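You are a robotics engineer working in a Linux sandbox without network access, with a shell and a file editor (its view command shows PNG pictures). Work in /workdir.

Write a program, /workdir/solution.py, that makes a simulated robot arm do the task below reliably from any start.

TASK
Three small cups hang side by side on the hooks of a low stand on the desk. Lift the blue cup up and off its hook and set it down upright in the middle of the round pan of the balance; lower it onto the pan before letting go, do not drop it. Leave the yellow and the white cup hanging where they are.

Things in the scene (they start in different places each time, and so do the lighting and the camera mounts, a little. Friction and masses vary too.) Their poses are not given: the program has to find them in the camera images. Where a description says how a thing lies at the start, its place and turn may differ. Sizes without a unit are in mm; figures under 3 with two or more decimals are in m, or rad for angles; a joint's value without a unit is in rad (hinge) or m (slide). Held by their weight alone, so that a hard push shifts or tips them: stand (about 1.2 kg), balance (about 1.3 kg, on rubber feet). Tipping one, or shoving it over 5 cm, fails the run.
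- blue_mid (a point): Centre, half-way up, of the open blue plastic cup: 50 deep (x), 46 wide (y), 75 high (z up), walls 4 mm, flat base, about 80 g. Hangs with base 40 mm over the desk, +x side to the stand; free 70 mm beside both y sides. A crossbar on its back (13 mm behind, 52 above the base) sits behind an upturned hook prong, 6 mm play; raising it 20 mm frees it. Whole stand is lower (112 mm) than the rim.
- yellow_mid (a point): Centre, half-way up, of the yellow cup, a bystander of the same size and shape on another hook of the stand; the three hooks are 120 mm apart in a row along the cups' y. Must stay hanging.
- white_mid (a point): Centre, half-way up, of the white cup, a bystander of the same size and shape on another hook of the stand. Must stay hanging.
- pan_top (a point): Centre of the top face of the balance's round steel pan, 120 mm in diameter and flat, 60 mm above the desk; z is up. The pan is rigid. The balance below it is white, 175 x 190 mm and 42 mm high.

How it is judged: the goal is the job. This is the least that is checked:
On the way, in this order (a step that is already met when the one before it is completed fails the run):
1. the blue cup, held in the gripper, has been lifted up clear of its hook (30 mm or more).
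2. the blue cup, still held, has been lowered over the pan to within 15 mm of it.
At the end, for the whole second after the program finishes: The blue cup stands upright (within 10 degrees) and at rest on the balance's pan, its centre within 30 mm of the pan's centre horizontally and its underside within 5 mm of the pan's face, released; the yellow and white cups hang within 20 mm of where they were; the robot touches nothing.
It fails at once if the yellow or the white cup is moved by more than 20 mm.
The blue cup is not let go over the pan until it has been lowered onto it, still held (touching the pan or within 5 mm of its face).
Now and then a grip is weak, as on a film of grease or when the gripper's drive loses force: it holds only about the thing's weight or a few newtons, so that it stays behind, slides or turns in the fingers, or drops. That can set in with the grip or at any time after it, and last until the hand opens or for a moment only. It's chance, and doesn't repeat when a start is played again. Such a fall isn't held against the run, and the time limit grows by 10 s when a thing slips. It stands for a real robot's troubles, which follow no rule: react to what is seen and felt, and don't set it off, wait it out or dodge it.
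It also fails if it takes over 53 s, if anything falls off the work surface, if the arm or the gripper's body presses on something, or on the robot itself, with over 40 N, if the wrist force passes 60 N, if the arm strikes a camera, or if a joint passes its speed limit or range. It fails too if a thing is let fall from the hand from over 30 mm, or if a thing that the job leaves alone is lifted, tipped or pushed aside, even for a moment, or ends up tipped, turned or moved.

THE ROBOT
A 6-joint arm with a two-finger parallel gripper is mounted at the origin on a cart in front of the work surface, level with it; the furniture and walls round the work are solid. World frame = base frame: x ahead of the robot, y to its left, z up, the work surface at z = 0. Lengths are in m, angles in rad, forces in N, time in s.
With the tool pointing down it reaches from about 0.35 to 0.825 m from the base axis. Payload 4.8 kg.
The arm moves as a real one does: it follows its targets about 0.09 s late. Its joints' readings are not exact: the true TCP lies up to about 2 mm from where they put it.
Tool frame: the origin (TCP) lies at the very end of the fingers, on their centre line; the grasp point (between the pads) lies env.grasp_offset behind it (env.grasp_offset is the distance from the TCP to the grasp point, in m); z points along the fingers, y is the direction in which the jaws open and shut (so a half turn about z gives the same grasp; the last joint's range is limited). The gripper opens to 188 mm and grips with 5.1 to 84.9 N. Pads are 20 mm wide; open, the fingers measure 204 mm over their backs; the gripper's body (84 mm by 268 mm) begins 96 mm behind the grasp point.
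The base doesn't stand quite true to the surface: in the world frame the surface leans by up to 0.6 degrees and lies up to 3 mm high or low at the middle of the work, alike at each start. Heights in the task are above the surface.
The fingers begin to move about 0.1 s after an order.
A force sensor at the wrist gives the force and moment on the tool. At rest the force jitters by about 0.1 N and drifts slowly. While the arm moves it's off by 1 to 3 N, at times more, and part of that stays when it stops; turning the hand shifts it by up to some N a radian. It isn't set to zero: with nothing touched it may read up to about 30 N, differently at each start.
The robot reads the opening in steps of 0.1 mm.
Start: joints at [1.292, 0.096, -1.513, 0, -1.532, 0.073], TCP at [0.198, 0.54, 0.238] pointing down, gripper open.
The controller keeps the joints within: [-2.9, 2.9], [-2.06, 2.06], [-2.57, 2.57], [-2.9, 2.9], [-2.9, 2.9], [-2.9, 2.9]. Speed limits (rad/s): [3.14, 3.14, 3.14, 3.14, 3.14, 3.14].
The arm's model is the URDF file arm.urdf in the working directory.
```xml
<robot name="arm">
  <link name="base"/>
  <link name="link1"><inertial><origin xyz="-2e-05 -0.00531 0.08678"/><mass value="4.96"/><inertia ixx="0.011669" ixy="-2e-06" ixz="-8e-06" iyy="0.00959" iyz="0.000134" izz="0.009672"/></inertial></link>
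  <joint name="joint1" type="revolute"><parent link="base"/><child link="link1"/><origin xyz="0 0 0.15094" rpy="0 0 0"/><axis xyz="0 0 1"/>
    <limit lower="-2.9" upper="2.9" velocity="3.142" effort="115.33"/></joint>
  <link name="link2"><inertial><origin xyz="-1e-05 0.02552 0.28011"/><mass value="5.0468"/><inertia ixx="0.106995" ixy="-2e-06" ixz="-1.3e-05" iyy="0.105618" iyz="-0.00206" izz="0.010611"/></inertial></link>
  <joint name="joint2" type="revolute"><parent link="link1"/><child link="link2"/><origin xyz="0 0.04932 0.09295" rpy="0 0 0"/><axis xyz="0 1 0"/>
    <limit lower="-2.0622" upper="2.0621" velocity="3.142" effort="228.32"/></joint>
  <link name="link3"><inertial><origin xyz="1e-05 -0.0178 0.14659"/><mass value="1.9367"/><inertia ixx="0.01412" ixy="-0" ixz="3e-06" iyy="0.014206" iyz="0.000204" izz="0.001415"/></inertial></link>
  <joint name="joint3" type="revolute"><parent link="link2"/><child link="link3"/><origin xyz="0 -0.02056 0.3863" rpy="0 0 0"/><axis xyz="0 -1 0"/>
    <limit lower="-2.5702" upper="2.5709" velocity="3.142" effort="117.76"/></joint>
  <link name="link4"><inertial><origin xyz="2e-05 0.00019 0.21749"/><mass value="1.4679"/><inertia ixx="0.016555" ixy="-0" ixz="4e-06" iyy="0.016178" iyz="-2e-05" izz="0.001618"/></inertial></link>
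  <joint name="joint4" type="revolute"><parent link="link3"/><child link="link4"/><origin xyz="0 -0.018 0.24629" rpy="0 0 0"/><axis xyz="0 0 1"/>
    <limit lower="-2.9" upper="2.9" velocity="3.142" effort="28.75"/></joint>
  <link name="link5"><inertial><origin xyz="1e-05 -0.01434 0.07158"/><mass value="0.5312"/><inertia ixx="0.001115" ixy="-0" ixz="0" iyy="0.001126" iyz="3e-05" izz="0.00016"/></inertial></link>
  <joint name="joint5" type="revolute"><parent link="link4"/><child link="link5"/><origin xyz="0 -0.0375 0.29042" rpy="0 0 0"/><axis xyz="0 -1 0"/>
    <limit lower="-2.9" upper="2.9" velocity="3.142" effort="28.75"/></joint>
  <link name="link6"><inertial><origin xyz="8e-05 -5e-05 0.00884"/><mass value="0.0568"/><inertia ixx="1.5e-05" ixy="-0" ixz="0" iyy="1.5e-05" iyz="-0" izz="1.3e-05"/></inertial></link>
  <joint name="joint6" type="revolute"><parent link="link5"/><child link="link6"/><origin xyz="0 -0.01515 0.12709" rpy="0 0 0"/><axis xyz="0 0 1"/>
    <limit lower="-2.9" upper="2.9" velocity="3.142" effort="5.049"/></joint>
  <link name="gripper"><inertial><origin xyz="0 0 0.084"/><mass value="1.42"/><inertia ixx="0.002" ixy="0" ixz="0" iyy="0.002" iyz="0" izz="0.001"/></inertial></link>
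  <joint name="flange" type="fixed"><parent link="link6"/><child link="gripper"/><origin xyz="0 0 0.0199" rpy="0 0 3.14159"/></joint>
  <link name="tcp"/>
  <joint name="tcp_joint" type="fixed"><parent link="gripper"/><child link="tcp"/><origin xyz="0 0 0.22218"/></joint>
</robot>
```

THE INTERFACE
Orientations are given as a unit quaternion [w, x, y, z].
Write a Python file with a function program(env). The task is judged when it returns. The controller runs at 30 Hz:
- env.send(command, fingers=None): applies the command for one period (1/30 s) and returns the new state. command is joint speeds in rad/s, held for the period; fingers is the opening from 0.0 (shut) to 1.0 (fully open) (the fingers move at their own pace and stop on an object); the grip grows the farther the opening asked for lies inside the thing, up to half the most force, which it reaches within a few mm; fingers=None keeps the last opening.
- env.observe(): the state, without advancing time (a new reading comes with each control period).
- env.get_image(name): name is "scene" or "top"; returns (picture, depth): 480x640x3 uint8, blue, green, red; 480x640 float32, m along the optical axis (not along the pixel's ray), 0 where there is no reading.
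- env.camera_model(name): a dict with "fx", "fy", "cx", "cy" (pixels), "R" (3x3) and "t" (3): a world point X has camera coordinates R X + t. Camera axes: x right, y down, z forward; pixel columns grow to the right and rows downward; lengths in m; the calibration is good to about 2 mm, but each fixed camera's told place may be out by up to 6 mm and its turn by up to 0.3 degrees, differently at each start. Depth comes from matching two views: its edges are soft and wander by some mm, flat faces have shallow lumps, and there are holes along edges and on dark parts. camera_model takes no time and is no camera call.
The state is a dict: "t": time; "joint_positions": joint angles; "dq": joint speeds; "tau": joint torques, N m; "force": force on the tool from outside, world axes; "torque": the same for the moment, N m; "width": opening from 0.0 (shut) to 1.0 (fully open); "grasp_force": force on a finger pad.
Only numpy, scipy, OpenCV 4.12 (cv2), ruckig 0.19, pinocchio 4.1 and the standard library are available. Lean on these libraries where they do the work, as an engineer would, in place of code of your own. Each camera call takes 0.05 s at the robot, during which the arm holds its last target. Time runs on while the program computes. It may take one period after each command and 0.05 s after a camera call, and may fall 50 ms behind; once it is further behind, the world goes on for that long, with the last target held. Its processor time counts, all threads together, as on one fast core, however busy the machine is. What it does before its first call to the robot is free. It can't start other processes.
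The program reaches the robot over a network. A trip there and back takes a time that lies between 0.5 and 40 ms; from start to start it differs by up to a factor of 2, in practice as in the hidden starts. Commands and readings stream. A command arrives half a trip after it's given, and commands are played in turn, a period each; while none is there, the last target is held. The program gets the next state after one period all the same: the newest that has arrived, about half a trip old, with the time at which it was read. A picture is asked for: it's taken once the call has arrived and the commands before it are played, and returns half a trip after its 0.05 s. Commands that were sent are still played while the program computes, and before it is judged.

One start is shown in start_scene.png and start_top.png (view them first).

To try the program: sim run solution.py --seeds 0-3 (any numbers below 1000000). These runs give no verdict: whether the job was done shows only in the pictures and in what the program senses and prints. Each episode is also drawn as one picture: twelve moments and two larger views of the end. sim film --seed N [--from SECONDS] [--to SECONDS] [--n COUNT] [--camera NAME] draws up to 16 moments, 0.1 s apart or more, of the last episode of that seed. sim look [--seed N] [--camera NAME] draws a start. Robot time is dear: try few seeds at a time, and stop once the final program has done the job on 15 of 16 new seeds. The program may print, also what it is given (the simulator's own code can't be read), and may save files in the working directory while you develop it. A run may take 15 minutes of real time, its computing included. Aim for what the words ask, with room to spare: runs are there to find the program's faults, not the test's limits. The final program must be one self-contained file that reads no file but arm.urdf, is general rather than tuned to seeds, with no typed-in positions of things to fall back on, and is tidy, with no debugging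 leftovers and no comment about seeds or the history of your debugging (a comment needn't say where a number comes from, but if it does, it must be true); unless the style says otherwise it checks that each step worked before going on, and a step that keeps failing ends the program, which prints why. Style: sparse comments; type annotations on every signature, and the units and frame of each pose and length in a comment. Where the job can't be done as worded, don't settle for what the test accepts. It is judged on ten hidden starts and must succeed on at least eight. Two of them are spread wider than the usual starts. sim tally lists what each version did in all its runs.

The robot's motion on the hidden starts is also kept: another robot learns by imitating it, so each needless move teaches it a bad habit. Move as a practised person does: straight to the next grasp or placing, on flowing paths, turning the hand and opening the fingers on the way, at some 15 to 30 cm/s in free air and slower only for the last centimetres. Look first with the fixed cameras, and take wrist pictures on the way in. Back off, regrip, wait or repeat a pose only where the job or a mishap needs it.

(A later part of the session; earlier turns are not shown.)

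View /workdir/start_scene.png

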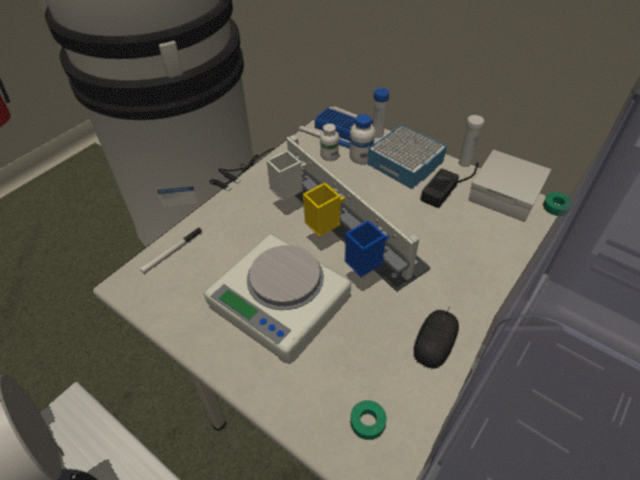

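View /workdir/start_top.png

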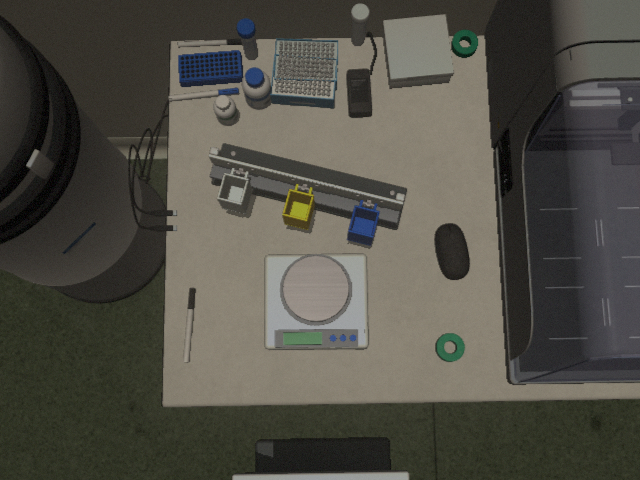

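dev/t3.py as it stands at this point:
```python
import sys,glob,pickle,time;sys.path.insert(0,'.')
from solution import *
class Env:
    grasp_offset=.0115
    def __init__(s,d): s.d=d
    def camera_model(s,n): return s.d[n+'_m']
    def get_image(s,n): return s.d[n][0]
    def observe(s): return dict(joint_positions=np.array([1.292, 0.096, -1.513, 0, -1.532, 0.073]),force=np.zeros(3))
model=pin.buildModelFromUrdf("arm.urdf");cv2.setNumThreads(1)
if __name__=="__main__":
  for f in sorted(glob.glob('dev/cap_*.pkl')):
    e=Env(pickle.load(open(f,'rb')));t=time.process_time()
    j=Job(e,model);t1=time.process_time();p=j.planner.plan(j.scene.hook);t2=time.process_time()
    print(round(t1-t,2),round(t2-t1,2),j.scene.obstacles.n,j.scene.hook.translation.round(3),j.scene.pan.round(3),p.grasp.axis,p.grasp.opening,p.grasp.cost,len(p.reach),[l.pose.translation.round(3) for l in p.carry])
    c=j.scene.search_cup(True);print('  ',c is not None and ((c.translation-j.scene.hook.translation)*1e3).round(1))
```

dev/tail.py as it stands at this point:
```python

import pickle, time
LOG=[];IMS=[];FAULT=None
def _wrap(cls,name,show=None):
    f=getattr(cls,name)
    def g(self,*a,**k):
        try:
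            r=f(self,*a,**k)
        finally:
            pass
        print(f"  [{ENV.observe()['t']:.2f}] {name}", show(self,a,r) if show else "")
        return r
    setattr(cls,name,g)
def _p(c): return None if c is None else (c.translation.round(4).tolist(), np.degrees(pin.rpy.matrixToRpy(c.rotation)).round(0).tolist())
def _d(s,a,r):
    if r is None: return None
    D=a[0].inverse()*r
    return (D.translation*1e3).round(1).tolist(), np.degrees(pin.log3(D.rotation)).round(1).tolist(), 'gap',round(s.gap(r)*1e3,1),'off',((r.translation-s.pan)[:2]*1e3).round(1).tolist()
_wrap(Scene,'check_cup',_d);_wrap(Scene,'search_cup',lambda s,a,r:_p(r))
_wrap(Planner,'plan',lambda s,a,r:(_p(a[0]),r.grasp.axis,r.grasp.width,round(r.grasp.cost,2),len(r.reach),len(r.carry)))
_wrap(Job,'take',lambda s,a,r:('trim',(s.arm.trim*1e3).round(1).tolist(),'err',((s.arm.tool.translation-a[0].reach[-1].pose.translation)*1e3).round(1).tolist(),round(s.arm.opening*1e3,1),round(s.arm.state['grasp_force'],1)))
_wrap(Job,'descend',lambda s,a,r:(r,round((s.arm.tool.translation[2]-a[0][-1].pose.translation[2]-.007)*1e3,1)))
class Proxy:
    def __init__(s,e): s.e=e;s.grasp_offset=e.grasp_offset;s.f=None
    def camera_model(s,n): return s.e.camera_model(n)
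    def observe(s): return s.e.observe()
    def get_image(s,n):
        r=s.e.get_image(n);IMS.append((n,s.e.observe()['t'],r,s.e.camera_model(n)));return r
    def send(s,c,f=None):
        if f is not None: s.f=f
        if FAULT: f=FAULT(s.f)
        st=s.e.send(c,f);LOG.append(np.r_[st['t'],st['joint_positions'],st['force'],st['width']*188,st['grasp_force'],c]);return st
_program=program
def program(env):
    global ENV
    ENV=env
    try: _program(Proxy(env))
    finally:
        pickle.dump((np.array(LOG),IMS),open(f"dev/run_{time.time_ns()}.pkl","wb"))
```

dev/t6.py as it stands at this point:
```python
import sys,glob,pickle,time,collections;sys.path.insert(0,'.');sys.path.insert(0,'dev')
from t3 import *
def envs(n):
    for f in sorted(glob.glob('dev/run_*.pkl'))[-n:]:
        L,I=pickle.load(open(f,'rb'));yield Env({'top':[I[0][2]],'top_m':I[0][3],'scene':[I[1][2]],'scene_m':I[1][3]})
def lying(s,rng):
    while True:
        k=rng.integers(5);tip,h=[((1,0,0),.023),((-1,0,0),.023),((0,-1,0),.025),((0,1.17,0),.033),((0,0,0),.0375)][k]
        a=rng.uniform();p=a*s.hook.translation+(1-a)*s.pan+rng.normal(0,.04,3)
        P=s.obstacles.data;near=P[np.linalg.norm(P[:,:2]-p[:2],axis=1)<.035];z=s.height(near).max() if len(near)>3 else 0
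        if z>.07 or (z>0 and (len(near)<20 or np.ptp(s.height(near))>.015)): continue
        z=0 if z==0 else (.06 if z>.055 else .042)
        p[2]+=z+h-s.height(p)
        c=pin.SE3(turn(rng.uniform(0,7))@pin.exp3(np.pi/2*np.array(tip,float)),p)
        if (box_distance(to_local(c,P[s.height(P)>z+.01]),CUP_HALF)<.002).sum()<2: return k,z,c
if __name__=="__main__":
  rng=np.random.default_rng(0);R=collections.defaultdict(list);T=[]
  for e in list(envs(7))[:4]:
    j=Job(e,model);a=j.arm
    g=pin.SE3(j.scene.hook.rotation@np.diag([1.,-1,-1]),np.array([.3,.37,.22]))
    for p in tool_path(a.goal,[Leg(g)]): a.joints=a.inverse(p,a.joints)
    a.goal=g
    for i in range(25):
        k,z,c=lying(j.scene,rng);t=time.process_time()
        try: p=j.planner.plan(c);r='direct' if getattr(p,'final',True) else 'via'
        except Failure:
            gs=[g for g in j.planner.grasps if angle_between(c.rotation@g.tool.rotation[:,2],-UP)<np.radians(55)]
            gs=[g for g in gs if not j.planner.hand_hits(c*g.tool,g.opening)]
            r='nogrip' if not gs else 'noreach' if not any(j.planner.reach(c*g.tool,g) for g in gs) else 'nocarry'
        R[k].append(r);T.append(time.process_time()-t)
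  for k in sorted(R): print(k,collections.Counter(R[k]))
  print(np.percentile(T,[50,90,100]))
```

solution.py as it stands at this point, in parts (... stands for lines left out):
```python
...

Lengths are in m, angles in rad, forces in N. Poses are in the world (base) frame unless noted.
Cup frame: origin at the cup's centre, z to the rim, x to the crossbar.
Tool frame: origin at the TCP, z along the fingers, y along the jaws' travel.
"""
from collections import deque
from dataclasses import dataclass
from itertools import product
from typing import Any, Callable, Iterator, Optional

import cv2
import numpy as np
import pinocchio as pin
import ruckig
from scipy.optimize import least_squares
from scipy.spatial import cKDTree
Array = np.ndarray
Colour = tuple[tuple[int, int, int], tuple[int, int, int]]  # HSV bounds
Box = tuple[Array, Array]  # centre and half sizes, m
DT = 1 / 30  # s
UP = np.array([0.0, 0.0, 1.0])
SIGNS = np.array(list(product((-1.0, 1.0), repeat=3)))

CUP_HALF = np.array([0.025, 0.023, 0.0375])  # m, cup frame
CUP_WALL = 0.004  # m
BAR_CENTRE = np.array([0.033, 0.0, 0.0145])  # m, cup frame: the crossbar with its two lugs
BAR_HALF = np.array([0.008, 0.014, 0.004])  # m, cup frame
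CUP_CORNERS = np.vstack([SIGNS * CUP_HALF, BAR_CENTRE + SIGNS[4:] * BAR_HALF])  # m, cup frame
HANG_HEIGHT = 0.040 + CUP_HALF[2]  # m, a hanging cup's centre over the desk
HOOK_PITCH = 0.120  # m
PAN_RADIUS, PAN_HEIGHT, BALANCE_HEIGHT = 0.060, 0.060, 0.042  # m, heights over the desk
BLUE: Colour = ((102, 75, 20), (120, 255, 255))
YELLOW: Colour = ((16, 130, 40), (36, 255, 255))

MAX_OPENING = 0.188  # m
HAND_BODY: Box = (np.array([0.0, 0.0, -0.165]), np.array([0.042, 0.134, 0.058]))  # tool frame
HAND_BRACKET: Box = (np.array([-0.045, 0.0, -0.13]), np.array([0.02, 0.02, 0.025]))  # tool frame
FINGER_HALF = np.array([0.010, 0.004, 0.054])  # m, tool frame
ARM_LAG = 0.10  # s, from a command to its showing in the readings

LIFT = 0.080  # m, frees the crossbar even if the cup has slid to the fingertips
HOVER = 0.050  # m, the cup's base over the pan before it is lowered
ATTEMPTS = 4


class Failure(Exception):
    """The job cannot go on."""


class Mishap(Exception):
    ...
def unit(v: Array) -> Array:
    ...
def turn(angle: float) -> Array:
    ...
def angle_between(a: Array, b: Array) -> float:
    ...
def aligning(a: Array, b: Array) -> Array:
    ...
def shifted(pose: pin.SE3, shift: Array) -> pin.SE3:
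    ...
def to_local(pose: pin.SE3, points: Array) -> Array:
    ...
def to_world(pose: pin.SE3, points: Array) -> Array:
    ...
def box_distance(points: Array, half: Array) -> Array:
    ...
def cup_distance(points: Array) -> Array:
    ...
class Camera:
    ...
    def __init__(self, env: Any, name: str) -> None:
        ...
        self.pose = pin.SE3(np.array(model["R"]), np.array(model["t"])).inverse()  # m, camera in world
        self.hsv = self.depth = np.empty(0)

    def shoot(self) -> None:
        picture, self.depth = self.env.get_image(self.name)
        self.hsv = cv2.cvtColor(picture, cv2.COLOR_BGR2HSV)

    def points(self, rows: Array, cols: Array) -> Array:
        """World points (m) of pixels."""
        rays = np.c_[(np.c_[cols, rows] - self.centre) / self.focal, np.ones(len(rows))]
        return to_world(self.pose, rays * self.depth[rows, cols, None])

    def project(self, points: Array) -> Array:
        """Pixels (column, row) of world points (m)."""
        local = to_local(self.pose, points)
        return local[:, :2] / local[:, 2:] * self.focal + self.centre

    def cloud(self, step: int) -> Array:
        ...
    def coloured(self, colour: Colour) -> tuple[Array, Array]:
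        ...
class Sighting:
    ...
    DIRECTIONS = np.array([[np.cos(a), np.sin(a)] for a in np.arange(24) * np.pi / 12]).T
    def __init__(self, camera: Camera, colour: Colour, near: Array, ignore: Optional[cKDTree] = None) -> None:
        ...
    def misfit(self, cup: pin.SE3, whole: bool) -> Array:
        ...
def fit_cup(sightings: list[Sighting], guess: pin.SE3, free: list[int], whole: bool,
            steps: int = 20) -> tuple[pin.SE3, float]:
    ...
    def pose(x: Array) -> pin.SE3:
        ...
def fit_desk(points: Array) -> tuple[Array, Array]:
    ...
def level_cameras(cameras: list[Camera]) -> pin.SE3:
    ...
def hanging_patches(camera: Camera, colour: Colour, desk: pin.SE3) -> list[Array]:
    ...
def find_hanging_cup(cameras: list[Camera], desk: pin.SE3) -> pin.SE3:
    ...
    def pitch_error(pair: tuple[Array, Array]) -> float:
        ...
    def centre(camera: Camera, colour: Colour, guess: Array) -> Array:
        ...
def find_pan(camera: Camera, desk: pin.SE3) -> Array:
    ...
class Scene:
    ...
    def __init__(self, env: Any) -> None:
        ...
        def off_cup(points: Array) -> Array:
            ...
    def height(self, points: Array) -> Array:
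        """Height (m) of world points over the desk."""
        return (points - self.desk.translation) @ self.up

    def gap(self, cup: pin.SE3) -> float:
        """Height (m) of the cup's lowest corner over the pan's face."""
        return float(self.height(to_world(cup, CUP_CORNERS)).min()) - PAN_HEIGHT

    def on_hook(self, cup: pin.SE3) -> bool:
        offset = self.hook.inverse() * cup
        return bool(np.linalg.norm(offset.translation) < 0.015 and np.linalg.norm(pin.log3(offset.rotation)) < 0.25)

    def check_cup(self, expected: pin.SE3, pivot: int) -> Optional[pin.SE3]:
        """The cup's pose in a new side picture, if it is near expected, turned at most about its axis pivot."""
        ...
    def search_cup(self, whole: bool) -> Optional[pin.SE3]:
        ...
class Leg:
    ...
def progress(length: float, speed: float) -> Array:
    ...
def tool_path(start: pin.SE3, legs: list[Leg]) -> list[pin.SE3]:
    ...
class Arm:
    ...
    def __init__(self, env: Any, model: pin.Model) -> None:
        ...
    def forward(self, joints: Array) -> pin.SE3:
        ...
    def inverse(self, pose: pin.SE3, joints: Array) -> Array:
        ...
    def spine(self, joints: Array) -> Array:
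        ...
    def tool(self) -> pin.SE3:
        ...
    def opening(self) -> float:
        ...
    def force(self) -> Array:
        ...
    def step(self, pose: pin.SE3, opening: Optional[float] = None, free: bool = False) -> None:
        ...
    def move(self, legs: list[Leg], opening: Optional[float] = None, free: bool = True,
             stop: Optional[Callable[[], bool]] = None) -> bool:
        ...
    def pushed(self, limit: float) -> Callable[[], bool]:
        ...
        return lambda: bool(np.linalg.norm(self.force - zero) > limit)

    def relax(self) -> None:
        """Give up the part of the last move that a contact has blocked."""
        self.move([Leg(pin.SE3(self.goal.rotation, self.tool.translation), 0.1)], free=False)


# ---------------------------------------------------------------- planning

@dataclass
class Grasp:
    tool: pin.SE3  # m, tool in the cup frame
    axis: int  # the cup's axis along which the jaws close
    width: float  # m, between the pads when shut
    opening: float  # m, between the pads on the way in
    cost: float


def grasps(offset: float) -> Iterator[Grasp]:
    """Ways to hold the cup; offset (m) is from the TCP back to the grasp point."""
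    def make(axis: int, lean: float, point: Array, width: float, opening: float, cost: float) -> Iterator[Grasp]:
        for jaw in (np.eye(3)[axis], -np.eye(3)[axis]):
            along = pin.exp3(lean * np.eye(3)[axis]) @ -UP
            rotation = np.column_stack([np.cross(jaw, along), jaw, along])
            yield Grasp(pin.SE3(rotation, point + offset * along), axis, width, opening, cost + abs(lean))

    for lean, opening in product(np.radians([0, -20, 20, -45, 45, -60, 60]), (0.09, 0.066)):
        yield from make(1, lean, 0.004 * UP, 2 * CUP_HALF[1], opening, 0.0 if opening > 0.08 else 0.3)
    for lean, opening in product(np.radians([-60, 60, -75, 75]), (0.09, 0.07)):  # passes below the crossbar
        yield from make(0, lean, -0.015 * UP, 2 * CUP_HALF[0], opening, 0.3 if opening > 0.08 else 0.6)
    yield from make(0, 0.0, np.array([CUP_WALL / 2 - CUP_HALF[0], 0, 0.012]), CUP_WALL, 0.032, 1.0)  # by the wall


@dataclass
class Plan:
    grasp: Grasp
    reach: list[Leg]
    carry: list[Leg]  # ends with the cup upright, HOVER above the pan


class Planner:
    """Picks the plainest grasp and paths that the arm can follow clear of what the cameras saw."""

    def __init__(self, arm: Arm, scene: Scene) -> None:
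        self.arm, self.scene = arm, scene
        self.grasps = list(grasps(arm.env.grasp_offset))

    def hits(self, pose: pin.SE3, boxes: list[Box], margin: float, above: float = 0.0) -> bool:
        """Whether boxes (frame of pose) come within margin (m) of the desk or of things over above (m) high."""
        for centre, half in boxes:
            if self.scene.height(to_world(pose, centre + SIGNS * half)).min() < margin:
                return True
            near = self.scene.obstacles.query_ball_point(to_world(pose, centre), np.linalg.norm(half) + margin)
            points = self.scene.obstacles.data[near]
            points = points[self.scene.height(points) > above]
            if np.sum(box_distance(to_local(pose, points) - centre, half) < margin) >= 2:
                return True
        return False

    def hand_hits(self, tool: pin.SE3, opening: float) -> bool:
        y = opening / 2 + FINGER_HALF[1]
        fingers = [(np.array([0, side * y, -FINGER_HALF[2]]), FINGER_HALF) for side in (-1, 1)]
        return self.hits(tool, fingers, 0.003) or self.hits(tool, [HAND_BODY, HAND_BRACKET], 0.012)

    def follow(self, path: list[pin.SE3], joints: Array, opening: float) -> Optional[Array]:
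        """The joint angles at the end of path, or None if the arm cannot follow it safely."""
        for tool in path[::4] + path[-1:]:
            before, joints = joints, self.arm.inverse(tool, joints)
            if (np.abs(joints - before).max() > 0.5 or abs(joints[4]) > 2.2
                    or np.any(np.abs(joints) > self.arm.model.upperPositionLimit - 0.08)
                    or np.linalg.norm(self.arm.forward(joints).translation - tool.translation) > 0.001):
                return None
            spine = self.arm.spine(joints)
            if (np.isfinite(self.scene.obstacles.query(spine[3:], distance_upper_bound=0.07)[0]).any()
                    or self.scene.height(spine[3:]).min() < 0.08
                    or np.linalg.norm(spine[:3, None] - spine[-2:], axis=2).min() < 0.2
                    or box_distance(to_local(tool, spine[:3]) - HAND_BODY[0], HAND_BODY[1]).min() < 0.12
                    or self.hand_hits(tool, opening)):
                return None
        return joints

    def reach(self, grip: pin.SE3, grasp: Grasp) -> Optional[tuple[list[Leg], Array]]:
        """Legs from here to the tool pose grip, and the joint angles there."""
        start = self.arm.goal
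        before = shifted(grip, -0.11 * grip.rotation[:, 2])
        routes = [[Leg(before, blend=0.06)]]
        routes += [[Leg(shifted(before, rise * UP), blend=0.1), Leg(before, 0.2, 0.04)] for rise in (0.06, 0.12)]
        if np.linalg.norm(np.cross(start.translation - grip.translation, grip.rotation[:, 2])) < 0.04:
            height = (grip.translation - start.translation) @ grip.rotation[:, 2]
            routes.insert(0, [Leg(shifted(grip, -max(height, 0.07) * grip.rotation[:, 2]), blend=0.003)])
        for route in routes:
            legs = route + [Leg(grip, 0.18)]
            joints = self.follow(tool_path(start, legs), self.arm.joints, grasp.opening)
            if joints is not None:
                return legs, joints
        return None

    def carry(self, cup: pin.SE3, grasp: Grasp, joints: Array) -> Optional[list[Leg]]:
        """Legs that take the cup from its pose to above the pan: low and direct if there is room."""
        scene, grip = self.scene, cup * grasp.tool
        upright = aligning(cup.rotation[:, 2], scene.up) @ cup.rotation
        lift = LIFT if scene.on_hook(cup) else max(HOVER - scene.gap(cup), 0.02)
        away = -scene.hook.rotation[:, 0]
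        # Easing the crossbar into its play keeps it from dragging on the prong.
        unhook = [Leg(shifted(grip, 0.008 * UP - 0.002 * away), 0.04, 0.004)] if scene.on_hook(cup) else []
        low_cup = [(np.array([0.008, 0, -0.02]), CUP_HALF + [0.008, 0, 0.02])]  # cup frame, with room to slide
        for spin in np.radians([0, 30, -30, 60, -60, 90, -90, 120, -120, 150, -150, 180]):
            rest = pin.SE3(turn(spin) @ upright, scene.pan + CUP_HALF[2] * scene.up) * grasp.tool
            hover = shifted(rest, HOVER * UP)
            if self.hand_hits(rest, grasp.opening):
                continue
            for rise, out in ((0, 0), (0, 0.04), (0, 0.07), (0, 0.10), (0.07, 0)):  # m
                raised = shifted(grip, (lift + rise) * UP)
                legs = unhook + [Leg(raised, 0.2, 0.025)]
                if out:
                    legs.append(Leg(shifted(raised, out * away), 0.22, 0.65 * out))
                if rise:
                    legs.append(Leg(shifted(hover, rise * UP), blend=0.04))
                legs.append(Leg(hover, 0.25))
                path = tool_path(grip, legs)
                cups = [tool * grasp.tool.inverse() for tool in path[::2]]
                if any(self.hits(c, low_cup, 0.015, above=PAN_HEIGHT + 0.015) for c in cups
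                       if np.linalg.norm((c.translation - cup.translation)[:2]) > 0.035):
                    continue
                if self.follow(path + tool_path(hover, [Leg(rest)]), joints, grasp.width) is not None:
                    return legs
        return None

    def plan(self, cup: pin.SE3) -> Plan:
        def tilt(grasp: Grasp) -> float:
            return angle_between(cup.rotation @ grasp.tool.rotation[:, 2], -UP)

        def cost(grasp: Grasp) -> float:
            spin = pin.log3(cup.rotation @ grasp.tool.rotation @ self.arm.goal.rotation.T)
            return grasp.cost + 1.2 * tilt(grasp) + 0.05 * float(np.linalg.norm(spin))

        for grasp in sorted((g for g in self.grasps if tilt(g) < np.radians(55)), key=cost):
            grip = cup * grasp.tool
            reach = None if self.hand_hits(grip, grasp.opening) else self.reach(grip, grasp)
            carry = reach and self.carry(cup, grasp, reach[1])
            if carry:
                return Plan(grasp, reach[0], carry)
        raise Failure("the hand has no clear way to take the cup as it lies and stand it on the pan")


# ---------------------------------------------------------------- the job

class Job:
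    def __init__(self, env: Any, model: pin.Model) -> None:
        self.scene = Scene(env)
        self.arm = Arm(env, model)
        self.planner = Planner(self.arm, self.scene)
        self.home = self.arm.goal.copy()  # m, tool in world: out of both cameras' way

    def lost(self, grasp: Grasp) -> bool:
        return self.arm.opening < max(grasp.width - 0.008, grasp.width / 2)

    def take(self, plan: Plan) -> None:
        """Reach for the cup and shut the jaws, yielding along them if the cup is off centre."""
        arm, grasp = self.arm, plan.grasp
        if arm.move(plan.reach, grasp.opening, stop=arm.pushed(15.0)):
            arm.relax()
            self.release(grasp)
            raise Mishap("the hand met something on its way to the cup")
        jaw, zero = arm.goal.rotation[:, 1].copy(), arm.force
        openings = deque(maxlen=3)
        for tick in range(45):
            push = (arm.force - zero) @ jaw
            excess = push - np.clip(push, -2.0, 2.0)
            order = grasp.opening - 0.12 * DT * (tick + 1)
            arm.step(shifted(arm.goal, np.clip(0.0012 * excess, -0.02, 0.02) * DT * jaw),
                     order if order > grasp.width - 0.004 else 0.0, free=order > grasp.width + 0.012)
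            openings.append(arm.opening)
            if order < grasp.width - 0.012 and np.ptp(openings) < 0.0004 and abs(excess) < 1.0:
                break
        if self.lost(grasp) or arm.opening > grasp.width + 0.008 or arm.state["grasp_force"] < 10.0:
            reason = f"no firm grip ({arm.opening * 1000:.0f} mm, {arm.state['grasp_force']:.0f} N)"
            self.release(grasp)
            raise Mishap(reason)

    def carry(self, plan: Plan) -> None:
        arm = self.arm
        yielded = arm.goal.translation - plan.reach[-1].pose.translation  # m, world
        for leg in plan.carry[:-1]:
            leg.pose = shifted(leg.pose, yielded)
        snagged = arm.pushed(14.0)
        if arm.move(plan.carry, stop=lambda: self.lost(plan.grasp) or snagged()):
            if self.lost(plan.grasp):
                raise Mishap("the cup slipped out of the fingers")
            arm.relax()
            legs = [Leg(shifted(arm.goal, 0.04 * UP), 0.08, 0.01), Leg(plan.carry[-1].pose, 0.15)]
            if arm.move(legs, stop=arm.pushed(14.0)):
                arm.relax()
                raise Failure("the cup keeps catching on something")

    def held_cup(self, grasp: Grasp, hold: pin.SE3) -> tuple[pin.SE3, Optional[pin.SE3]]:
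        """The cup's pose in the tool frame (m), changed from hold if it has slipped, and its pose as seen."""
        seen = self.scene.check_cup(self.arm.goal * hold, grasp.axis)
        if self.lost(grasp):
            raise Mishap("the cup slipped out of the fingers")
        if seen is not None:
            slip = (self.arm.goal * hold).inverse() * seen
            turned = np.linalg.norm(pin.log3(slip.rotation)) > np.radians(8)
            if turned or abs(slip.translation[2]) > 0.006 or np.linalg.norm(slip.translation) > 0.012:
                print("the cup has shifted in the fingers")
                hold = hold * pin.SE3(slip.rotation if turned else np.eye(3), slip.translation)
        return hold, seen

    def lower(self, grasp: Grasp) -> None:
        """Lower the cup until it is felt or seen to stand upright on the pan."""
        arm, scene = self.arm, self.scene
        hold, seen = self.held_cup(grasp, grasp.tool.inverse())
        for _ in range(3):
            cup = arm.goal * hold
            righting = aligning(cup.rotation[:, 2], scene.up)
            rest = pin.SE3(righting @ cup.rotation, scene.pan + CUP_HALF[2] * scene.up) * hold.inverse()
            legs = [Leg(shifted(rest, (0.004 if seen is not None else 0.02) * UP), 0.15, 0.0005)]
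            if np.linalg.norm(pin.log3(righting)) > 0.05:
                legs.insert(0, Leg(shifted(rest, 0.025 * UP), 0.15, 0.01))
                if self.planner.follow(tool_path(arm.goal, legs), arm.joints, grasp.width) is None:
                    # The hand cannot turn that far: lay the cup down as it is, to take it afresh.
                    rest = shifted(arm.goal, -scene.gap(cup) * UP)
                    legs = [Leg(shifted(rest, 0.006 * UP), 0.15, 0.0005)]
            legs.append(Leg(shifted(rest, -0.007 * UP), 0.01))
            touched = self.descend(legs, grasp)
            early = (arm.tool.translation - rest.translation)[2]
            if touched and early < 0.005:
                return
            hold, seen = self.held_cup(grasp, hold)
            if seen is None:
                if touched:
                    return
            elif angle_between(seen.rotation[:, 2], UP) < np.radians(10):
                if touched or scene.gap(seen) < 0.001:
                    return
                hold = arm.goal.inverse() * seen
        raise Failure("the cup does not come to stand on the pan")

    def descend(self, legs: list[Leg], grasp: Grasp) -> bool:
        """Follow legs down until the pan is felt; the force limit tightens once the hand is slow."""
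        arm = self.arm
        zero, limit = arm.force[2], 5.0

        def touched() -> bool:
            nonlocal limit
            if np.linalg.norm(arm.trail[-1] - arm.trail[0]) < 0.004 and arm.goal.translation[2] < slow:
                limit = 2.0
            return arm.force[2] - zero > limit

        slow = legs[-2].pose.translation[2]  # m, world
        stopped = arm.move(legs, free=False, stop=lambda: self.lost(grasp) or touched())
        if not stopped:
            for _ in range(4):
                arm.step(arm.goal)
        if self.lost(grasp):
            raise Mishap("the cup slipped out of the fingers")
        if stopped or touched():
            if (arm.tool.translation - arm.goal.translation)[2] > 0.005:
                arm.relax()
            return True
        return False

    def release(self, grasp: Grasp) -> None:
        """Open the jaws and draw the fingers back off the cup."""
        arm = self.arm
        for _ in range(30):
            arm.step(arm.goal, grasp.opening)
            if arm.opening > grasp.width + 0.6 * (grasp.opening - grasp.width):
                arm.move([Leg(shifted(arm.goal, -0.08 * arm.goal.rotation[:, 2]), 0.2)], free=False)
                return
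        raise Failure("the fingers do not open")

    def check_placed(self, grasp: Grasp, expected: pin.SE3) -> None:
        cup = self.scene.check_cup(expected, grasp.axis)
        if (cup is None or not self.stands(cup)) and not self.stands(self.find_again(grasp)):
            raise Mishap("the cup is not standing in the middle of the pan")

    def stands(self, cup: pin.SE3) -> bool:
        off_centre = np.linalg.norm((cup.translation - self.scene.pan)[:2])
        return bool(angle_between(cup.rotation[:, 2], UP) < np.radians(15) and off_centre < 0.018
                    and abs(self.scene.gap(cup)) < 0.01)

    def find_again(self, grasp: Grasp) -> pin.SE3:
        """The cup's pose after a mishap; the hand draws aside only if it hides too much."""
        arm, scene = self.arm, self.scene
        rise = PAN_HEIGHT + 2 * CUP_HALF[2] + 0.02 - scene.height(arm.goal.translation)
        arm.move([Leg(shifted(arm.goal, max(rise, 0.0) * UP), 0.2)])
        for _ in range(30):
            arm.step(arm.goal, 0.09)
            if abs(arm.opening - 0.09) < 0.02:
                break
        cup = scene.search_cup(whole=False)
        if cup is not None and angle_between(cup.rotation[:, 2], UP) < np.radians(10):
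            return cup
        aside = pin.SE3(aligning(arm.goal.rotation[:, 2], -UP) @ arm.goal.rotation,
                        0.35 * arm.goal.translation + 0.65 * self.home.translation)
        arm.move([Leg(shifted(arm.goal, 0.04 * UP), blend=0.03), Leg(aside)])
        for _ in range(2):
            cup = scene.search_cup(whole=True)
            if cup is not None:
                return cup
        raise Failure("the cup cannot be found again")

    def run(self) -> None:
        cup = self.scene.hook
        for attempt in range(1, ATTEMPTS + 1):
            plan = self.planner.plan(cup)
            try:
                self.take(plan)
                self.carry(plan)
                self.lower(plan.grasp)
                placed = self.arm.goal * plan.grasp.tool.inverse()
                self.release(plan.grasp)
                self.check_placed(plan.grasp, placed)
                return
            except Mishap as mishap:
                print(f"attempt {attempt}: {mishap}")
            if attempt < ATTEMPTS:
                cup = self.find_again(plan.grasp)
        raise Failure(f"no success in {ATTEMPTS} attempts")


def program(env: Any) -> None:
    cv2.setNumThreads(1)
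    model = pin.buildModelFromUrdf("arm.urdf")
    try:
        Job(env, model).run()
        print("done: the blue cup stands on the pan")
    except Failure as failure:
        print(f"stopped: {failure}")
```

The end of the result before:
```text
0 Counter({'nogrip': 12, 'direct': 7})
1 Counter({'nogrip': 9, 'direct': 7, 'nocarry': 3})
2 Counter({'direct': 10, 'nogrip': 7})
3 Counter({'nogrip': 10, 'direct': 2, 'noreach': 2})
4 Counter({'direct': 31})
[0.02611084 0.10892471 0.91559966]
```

```bash
cd /workdir; python3 - <<'E'
s=open('solution.py').read()
a=s.index("# ---------------------------------------------------------------- planning")
head=s[:a]
head=head.replace('''    def points(self, rows: Array, cols: Array) -> Array:
        """World points (m) of pixels."""
        rays = np.c_[(np.c_[cols, rows] - self.centre) / self.focal, np.ones(len(rows))]
        return to_world(self.pose, rays * self.depth[rows, cols, None])
''','''    def points(self, rows: Array, cols: Array) -> Array:
        """World points (m) of pixels."""
        rays = np.c_[(np.c_[cols, rows] - self.centre) / self.focal, np.ones(len(rows))]
        return to_world(self.pose, rays * self.depth[rows, cols, None])
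''').replace('''        picture, self.depth = self.env.get_image(self.name)
''','''        picture, depth = self.env.get_image(self.name)
        self.depth = cv2.medianBlur(depth, 5)
''').replace("ATTEMPTS = 4","ATTEMPTS = 5")
head=head.replace('''    def on_hook(self''','''    def on_pan(self, rotation: Array, top: Array) -> pin.SE3:
        """The cup resting in the pan's middle, turned from rotation until its axis top (cup frame) is up."""
        return pin.SE3(aligning(rotation @ top, self.up) @ rotation, self.pan + np.abs(top) @ CUP_HALF * self.up)

    def on_hook(self''')
head=head.replace("HANG_HEIGHT = 0.040","SIDES = np.array([[1.0, 0, 0], [0, 1, 0], [0, -1, 0]])  # cup frame: axes that are up when it lies flat\nHANG_HEIGHT = 0.040")
tail='''# ---------------------------------------------------------------- planning

@dataclass
class Grasp:
    tool: pin.SE3  # m, tool in the cup frame
    axis: int  # the cup's axis along which the jaws close
    width: float  # m, between the pads when shut
    opening: float  # m, between the pads on the way in
    cost: float


def grasps(offset: float) -> Iterator[Grasp]:
    """Ways to hold the cup; offset (m) is from the TCP back to the grasp point."""
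    def make(axis: int, lean: float, point: Array, width: float, opening: float, cost: float) -> Iterator[Grasp]:
        for jaw in (np.eye(3)[axis], -np.eye(3)[axis]):
            along = pin.exp3(np.radians(lean) * np.eye(3)[axis]) @ -UP
            rotation = np.column_stack([np.cross(jaw, along), jaw, along])
            tool = pin.SE3(rotation, point + (offset - 0.005 * abs(np.sin(np.radians(lean)))) * along)
            yield Grasp(tool, axis, width, opening, cost + np.radians(abs(lean)))

    for sign, (room, cost) in product((-1, 1), ((0.044, 0.0), (0.020, 0.3))):
        for lean in (0, 20, 45, 60, 75, 90, 110, 135, 150)[sign > 0:]:  # degrees from straight down into the cup
            yield from make(1, sign * lean, 0.004 * UP, 2 * CUP_HALF[1], 2 * CUP_HALF[1] + room, cost)
        for lean in (60, 75, 90, 110):  # the finger passes below the crossbar
            yield from make(0, sign * lean, -0.015 * UP, 2 * CUP_HALF[0], 2 * CUP_HALF[0] + room, cost + 0.3)
    yield from make(0, 0, np.array([CUP_WALL / 2 - CUP_HALF[0], 0, 0.012]), CUP_WALL, 0.032, 1.0)  # by the front wall


@dataclass
class Plan:
    grasp: Grasp
    reach: list[Leg]
    carry: list[Leg]  # ends with the cup HOVER above the pan
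    top: Array  # cup frame: the axis that is up when it is set down


class Planner:
    """Picks the plainest grasp and paths that the arm can follow clear of what the cameras saw."""

    def __init__(self, arm: Arm, scene: Scene) -> None:
        self.arm, self.scene = arm, scene
        self.grasps = list(grasps(arm.env.grasp_offset))

    def hits(self, pose: pin.SE3, boxes: list[Box], margin: float, above: float = 0.0) -> bool:
        """Whether boxes (frame of pose) come within margin (m) of the desk or of things over above (m) high."""
        for centre, half in boxes:
            if self.scene.height(to_world(pose, centre + SIGNS * half)).min() < margin:
                return True
            near = self.scene.obstacles.query_ball_point(to_world(pose, centre), np.linalg.norm(half) + margin)
            points = self.scene.obstacles.data[near]
            points = points[self.scene.height(points) > above]
            if np.sum(box_distance(to_local(pose, points) - centre, half) < margin) >= 2:
                return True
        return False

    def hand_hits(self, tool: pin.SE3, opening: float) -> bool:
        y = opening / 2 + FINGER_HALF[1]
        fingers = [(np.array([0, side * y, -FINGER_HALF[2]]), FINGER_HALF) for side in (-1, 1)]
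        return self.hits(tool, fingers, 0.003) or self.hits(tool, [HAND_BODY, HAND_BRACKET], 0.012)

    def follow(self, path: list[pin.SE3], joints: Array, opening: float) -> Optional[Array]:
        """The joint angles at the end of path, or None if the arm cannot follow it safely."""
        for tool in path[::4] + path[-1:]:
            before, joints = joints, self.arm.inverse(tool, joints)
            if (np.abs(joints - before).max() > 0.5 or abs(joints[4]) > 2.2
                    or np.any(np.abs(joints) > self.arm.model.upperPositionLimit - 0.08)
                    or np.linalg.norm(self.arm.forward(joints).translation - tool.translation) > 0.001):
                return None
            spine = self.arm.spine(joints)
            if (np.isfinite(self.scene.obstacles.query(spine[3:], distance_upper_bound=0.07)[0]).any()
                    or self.scene.height(spine[3:]).min() < 0.08
                    or np.linalg.norm(spine[:3, None] - spine[-2:], axis=2).min() < 0.2
                    or box_distance(to_local(tool, spine[:3]) - HAND_BODY[0], HAND_BODY[1]).min() < 0.12
                    or self.hand_hits(tool, opening)):
                return None
        return joints

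    def reaches(self, cup: pin.SE3, joints: Array, choice: list[Grasp]) -> Iterator[tuple[Grasp, list[Leg], Array]]:
        """The grasps of choice that can be reached from joints, best first, with the legs and the joints there."""
        start = self.arm.forward(joints)

        def tilt(grasp: Grasp) -> float:
            return angle_between(cup.rotation @ grasp.tool.rotation[:, 2], -UP)

        def cost(grasp: Grasp) -> float:
            spin = pin.log3(cup.rotation @ grasp.tool.rotation @ start.rotation.T)
            return grasp.cost + 1.2 * tilt(grasp) + 0.05 * float(np.linalg.norm(spin))

        for grasp in sorted((g for g in choice if tilt(g) < np.radians(55)), key=cost):
            grip = cup * grasp.tool
            if self.hand_hits(grip, grasp.opening):
                continue
            back, way = -grip.rotation[:, 2], start.translation - grip.translation
            distance = np.clip(way @ back, 0.07, 0.11)  # m, of the straight run in
            before = shifted(grip, distance * back)
            routes = [[Leg(before, blend=1.4 * (distance - 0.068))]]
            routes += [[Leg(shifted(before, rise * UP), blend=0.1), Leg(before, 0.2, 0.02)] for rise in (0.06, 0.12)]
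            for route in routes:
                legs = route + [Leg(grip, 0.18)]
                there = self.follow(tool_path(start, legs), joints, grasp.opening)
                if there is not None:
                    yield grasp, legs, there
                    break

    def carries(self, cup: pin.SE3, grasp: Grasp, joints: Array, top: Array) -> Iterator[tuple[list[Leg], Array]]:
        """Legs that bring the cup over the pan with its axis top up, least turned first, and the joints there."""
        scene, grip = self.scene, cup * grasp.tool
        lift = LIFT if scene.on_hook(cup) else max(HOVER - scene.gap(cup), 0.02)
        away = -scene.hook.rotation[:, 0]
        # Easing the crossbar into its play keeps it from dragging on the prong.
        unhook = [Leg(shifted(grip, 0.008 * UP - 0.002 * away), 0.04, 0.004)] if scene.on_hook(cup) else []
        load = [(np.array([0.008, 0, -0.02]), CUP_HALF + [0.008, 0, 0.02])]  # cup frame, with room to slide
        level = scene.on_pan(cup.rotation, top).rotation
        for spin in np.radians([0, 30, -30, 60, -60, 90, -90, 120, -120, 150, -150, 180]):
            rest = scene.on_pan(turn(spin) @ level, top) * grasp.tool
            hover = shifted(rest, HOVER * UP)
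            if self.hand_hits(rest, grasp.opening):
                continue
            for rise, out in ((0, 0), (0, 0.04), (0, 0.07), (0, 0.10), (0.07, 0)):  # m
                raised = shifted(grip, (lift + rise) * UP)
                legs = unhook + [Leg(raised, 0.2, 0.025)]
                if out:
                    legs.append(Leg(shifted(raised, out * away), 0.22, 0.65 * out))
                if rise:
                    legs.append(Leg(shifted(hover, rise * UP), blend=0.04))
                legs.append(Leg(hover, 0.25))
                path = tool_path(grip, legs)
                cups = [tool * grasp.tool.inverse() for tool in path[::2]]
                if any(self.hits(c, load, 0.015, above=PAN_HEIGHT + 0.015) for c in cups
                       if np.linalg.norm((c.translation - cup.translation)[:2]) > 0.035):
                    continue
                there = self.follow(path, joints, grasp.width)
                if there is not None and self.follow(tool_path(hover, [Leg(rest)]), there, grasp.width) is not None:
                    yield legs, there
                    break

    def plans(self, cup: pin.SE3, joints: Array, top: Array) -> Iterator[tuple[Plan, Array]]:
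        """Plans that set the cup on the pan with its axis top up, and the joints over the pan."""
        choice = [g for g in self.grasps if angle_between(g.tool.rotation[:, 2], -top) < np.radians(76)]
        for grasp, reach, at_cup in self.reaches(cup, joints, choice):
            for carry, over_pan in self.carries(cup, grasp, at_cup, top):
                yield Plan(grasp, reach, carry, top), over_pan

    def plan(self, cup: pin.SE3) -> Plan:
        """Stand the cup up in one go if possible; else lay it on the open pan, whence it can be stood up."""
        for plan, _ in self.plans(cup, self.arm.joints, UP):
            return plan
        for top in sorted(SIDES, key=lambda side: -(cup.rotation @ side)[2]):
            for plan, joints in islice(self.plans(cup, self.arm.joints, top), 12):
                laid = shifted(plan.carry[-1].pose, -HOVER * UP) * plan.grasp.tool.inverse()
                if any(self.plans(laid, joints, UP)):
                    return plan
        raise Failure("the hand has no clear way to take the cup as it lies and stand it on the pan")


# ---------------------------------------------------------------- the job

class Job:
    def __init__(self, env: Any, model: pin.Model) -> None:
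        self.scene = Scene(env)
        self.arm = Arm(env, model)
        self.planner = Planner(self.arm, self.scene)
        self.home = self.arm.goal.copy()  # m, tool in world: out of both cameras' way

    def lost(self, grasp: Grasp) -> bool:
        return self.arm.opening < max(grasp.width - 0.008, grasp.width / 2)

    def check_held(self, grasp: Grasp) -> None:
        if self.lost(grasp):
            raise Mishap("the cup slipped out of the fingers")

    def take(self, plan: Plan) -> None:
        """Reach for the cup and shut the jaws, yielding along them if the cup is off centre."""
        arm, grasp = self.arm, plan.grasp
        if arm.move(plan.reach, grasp.opening, stop=arm.pushed(15.0)):
            arm.relax()
            self.release(grasp)
            raise Mishap("the hand met something on its way to the cup")
        jaw, zero = arm.goal.rotation[:, 1].copy(), arm.force
        openings = deque(maxlen=3)
        for tick in range(45):
            push = (arm.force - zero) @ jaw
            excess = push - np.clip(push, -2.0, 2.0)
            order = grasp.opening - 0.12 * DT * (tick + 1)
            arm.step(shifted(arm.goal, np.clip(0.0012 * excess, -0.02, 0.02) * DT * jaw),
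                     order if order > max(grasp.width - 0.004, 0.0) else 0.0, free=order > grasp.width + 0.012)
            openings.append(arm.opening)
            if order < grasp.width - 0.012 and np.ptp(openings) < 0.0004 and abs(excess) < 1.0:
                break
        if self.lost(grasp) or arm.opening > grasp.width + 0.008 or arm.state["grasp_force"] < 10.0:
            reason = f"no firm grip ({arm.opening * 1000:.0f} mm, {arm.state['grasp_force']:.0f} N)"
            self.release(grasp)
            raise Mishap(reason)

    def carry(self, plan: Plan) -> None:
        """Lift the cup and bring it over the pan; if it catches, go on slowly and higher."""
        arm = self.arm
        yielded = arm.goal.translation - plan.reach[-1].pose.translation  # m, world
        legs = [Leg(shifted(leg.pose, yielded), leg.speed, leg.blend) for leg in plan.carry[:-1]] + plan.carry[-1:]
        for _ in range(2):
            caught = arm.pushed(14.0)
            stopped = arm.move(legs, stop=lambda: self.lost(plan.grasp) or caught())
            self.check_held(plan.grasp)
            if not stopped:
                return
            arm.relax()
            hover = plan.carry[-1].pose
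            rise = max((hover.translation - arm.goal.translation)[2], 0.0) + 0.05
            legs = [Leg(shifted(arm.goal, rise * UP), 0.08, 0.01), Leg(shifted(hover, 0.05 * UP), 0.15, 0.03),
                    Leg(hover, 0.15)]
        raise Failure("the cup keeps catching on something")

    def look_at_held(self, grasp: Grasp, hold: pin.SE3) -> tuple[pin.SE3, Optional[pin.SE3]]:
        """The cup's pose in the tool frame (hold, unless it has slipped), and its world pose as seen; m."""
        seen = self.scene.check_cup(self.arm.goal * hold, grasp.axis)
        self.check_held(grasp)
        if seen is not None:
            slip = (self.arm.goal * hold).inverse() * seen
            turned = np.linalg.norm(pin.log3(slip.rotation)) > np.radians(8)
            if turned or abs(slip.translation[2]) > 0.006 or np.linalg.norm(slip.translation) > 0.012:
                print("the cup has shifted in the fingers")
                hold = hold * pin.SE3(slip.rotation if turned else np.eye(3), slip.translation)
        return hold, seen

    def lowering(self, hold: pin.SE3, plan: Plan, slow: float) -> tuple[list[Leg], Array]:
        """Legs to slow (m) above where the cup (hold: m, tool frame) rests on the pan, and its axis then up."""
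        arm = self.arm
        cup = arm.goal * hold
        for top in [plan.top, *sorted(SIDES, key=lambda side: -(cup.rotation @ side)[2])]:
            rest = self.scene.on_pan(cup.rotation, top) * hold.inverse()
            legs = [Leg(shifted(rest, slow * UP), 0.15, 0.0005)]
            if angle_between(cup.rotation @ top, self.scene.up) < 0.1:
                return legs, top
            legs.insert(0, Leg(shifted(rest, 0.03 * UP), 0.15, 0.01))
            if self.planner.follow(tool_path(arm.goal, legs), arm.joints, plan.grasp.width) is not None:
                return legs, top
        raise Failure("the cup has turned too far in the fingers to be set down")

    def touch_down(self, legs: list[Leg], depth: float, grasp: Grasp) -> bool:
        """Follow legs, then creep down by up to depth (m); returns whether the pan was felt."""
        arm = self.arm
        zero, creep_from = arm.force[2], legs[-1].pose  # N; m, tool in world

        def touched() -> bool:
            creeping = arm.trail[0][2] < creep_from.translation[2] + 0.001
            return arm.force[2] - zero > (2.0 if creeping else 5.0)

        creep = Leg(shifted(creep_from, -depth * UP), 0.01)
        stopped = arm.move(legs + [creep], free=False, stop=lambda: self.lost(grasp) or touched())
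        self.check_held(grasp)
        if stopped and (arm.tool.translation - arm.goal.translation)[2] > 0.005:
            arm.relax()
        return stopped

    def lower(self, plan: Plan) -> pin.SE3:
        """Lower the cup until it is felt or seen to rest on the pan; returns its pose (m, world)."""
        arm, scene = self.arm, self.scene
        hold, seen = self.look_at_held(plan.grasp, plan.grasp.tool.inverse())
        for _ in range(3):
            slow = 0.004 if seen is not None else 0.02  # m
            legs, top = self.lowering(hold, plan, slow)
            touched = self.touch_down(legs, slow + 0.008, plan.grasp)
            if touched and scene.gap(arm.tool * hold) < 0.005:
                return arm.goal * hold
            hold, seen = self.look_at_held(plan.grasp, hold)
            if seen is None:
                if touched:
                    return arm.goal * hold
            elif angle_between(seen.rotation @ top, UP) < np.radians(10):
                if scene.gap(seen) < (0.006 if touched else 0.002):
                    return seen
                hold = arm.goal.inverse() * seen
        raise Failure("the cup does not come to rest on the pan")

    def release(self, grasp: Grasp) -> None:
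        """Open the jaws and draw the fingers back off the cup."""
        arm = self.arm
        for _ in range(30):
            arm.step(arm.goal, grasp.opening)
            if arm.opening > grasp.width + 0.6 * (grasp.opening - grasp.width):
                arm.move([Leg(shifted(arm.goal, -0.08 * arm.goal.rotation[:, 2]), 0.2)], free=False)
                return
        raise Failure("the fingers do not open")

    def stands(self, cup: Optional[pin.SE3]) -> bool:
        """Whether cup (m, world) is upright in the middle of the pan, as far as a picture tells."""
        return cup is not None and bool(angle_between(cup.rotation[:, 2], UP) < np.radians(15)
                                        and np.linalg.norm((cup.translation - self.scene.pan)[:2]) < 0.018
                                        and abs(self.scene.gap(cup)) < 0.012)

    def find_again(self) -> pin.SE3:
        """The cup's pose (m, world) once it is out of the hand; the hand draws aside only if it hides too much."""
        arm, scene = self.arm, self.scene
        rise = PAN_HEIGHT + 2 * CUP_HALF[2] + 0.025 - scene.height(arm.goal.translation)
        arm.move([Leg(shifted(arm.goal, max(rise, 0.0) * UP), 0.2)])
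        opening = self.planner.grasps[0].opening
        for _ in range(30):
            arm.step(arm.goal, opening)
            if abs(arm.opening - opening) < 0.02:
                break
        cup = scene.search_cup(whole=False)
        if cup is not None and angle_between(cup.rotation[:, 2], UP) < np.radians(10):
            return cup
        aside = pin.SE3(aligning(arm.goal.rotation[:, 2], -UP) @ arm.goal.rotation,
                        0.35 * arm.goal.translation + 0.65 * self.home.translation)
        arm.move([Leg(shifted(arm.goal, 0.04 * UP), blend=0.03), Leg(aside)])
        for _ in range(2):
            cup = scene.search_cup(whole=True)
            if cup is not None:
                return cup
        raise Failure("the cup cannot be found again")

    def run(self) -> None:
        cup = self.scene.hook
        for attempt in range(1, ATTEMPTS + 1):
            plan = self.planner.plan(cup)
            try:
                self.take(plan)
                self.carry(plan)
                cup = self.lower(plan)
                self.release(plan.grasp)
                if self.stands(self.scene.check_cup(cup, plan.grasp.axis)):
                    return
                cup = self.find_again()
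                if self.stands(cup):
                    return
                print(f"attempt {attempt}: the cup is not yet standing in the middle of the pan")
            except Mishap as mishap:
                print(f"attempt {attempt}: {mishap}")
                cup = self.find_again()
        raise Failure(f"no success in {ATTEMPTS} attempts")


def program(env: Any) -> None:
    cv2.setNumThreads(1)
    model = pin.buildModelFromUrdf("arm.urdf")
    try:
        Job(env, model).run()
        print("done: the blue cup stands on the pan")
    except Failure as failure:
        print(f"stopped: {failure}")
'''
open('solution.py','w').write(head.replace("import product","import islice, product")+tail)
t=open('dev/tail.py').read()
t=t.replace("_wrap(Job,'descend',lambda s,a,r:(r,round((s.arm.tool.translation[2]-a[0][-1].pose.translation[2]-.007)*1e3,1)))","_wrap(Job,'touch_down',lambda s,a,r:(r,round(float(s.arm.tool.translation[2]-a[0][-1].pose.translation[2])*1e3+4,1)))").replace("r.grasp.width,round(r.grasp.cost,2)","float(r.grasp.width),round(float(r.grasp.cost),2),r.top.tolist()")
open('dev/tail.py','w').write(t)
t=open('dev/t6.py').read()
t=t.replace("getattr(p,'final',True)","p.top[2]==1").replace("rng.integers(5)","rng.integers(6)").replace("((0,0,0),.0375)]","((0,0,0),.0375),((2,0,0),.0375)]").replace("not any(j.planner.reach(c*g.tool,g) for g in gs)","not any(j.planner.reaches(c,a.joints,gs))").replace("range(25)","range(35)")
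open('dev/t6.py','w').write(t)
E
OMP_NUM_THREADS=1 python3 dev/t3.py; OMP_NUM_THREADS=1 python3 dev/t6.py
```

```text
0.23 0.03 10028 [0.56  0.042 0.08 ] [0.433 0.065 0.063] 1 0.09 0.0 2 [array([0.562, 0.042, 0.08 ]), array([0.56 , 0.042, 0.152]), array([0.434, 0.065, 0.143])]
   [-0. -0. -0.]
0.19 0.05 9945 [ 0.643 -0.164  0.074] [0.488 0.038 0.058] 1 0.09 0.0 2 [array([ 0.645, -0.163,  0.075]), array([ 0.643, -0.164,  0.147]), array([ 0.573, -0.17 ,  0.147]), array([0.489, 0.038, 0.138])]
   [ 0.  -0.2 -0. ]
0.2 0.04 9757 [0.644 0.055 0.074] [ 0.518 -0.03   0.057] 1 0.09 0.0 2 [array([0.646, 0.055, 0.074]), array([0.644, 0.055, 0.146]), array([ 0.518, -0.03 ,  0.137])]
   [-0.  0. -0.]
0.19 0.04 10333 [0.657 0.083 0.079] [0.463 0.037 0.062] 1 0.09 0.0 2 [array([0.659, 0.083, 0.08 ]), array([0.657, 0.083, 0.152]), array([0.463, 0.037, 0.142])]
   [-0.  0.  0.]
0.17 0.04 10955 [0.535 0.045 0.075] [0.42  0.093 0.058] 1 0.09 0.0 2 [array([0.537, 0.044, 0.075]), array([0.535, 0.045, 0.147]), array([0.42 , 0.093, 0.138])]
   [ 0.  0. -0.]
0.17 0.04 10075 [ 0.568 -0.121  0.073] [0.424 0.025 0.057] 1 0.09 0.0 2 [array([ 0.57 , -0.121,  0.074]), array([ 0.568, -0.121,  0.146]), array([0.424, 0.025, 0.137])]
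   [ 0. -0. -0.]
0 Counter({'via': 10, 'direct': 7, 'nocarry': 2, 'nogrip': 1})
1 Counter({'direct': 12, 'via': 4, 'nocarry': 3})
2 Counter({'direct': 11, 'via': 9, 'nogrip': 3})
3 Counter({'nocarry': 18, 'direct': 5, 'nogrip': 1})
4 Counter({'direct': 28, 'nogrip': 1})
5 Counter({'via': 11, 'nogrip': 8, 'nocarry': 5, 'noreach': 1})
[ 0.05141965  0.54786425 18.41446018]
```

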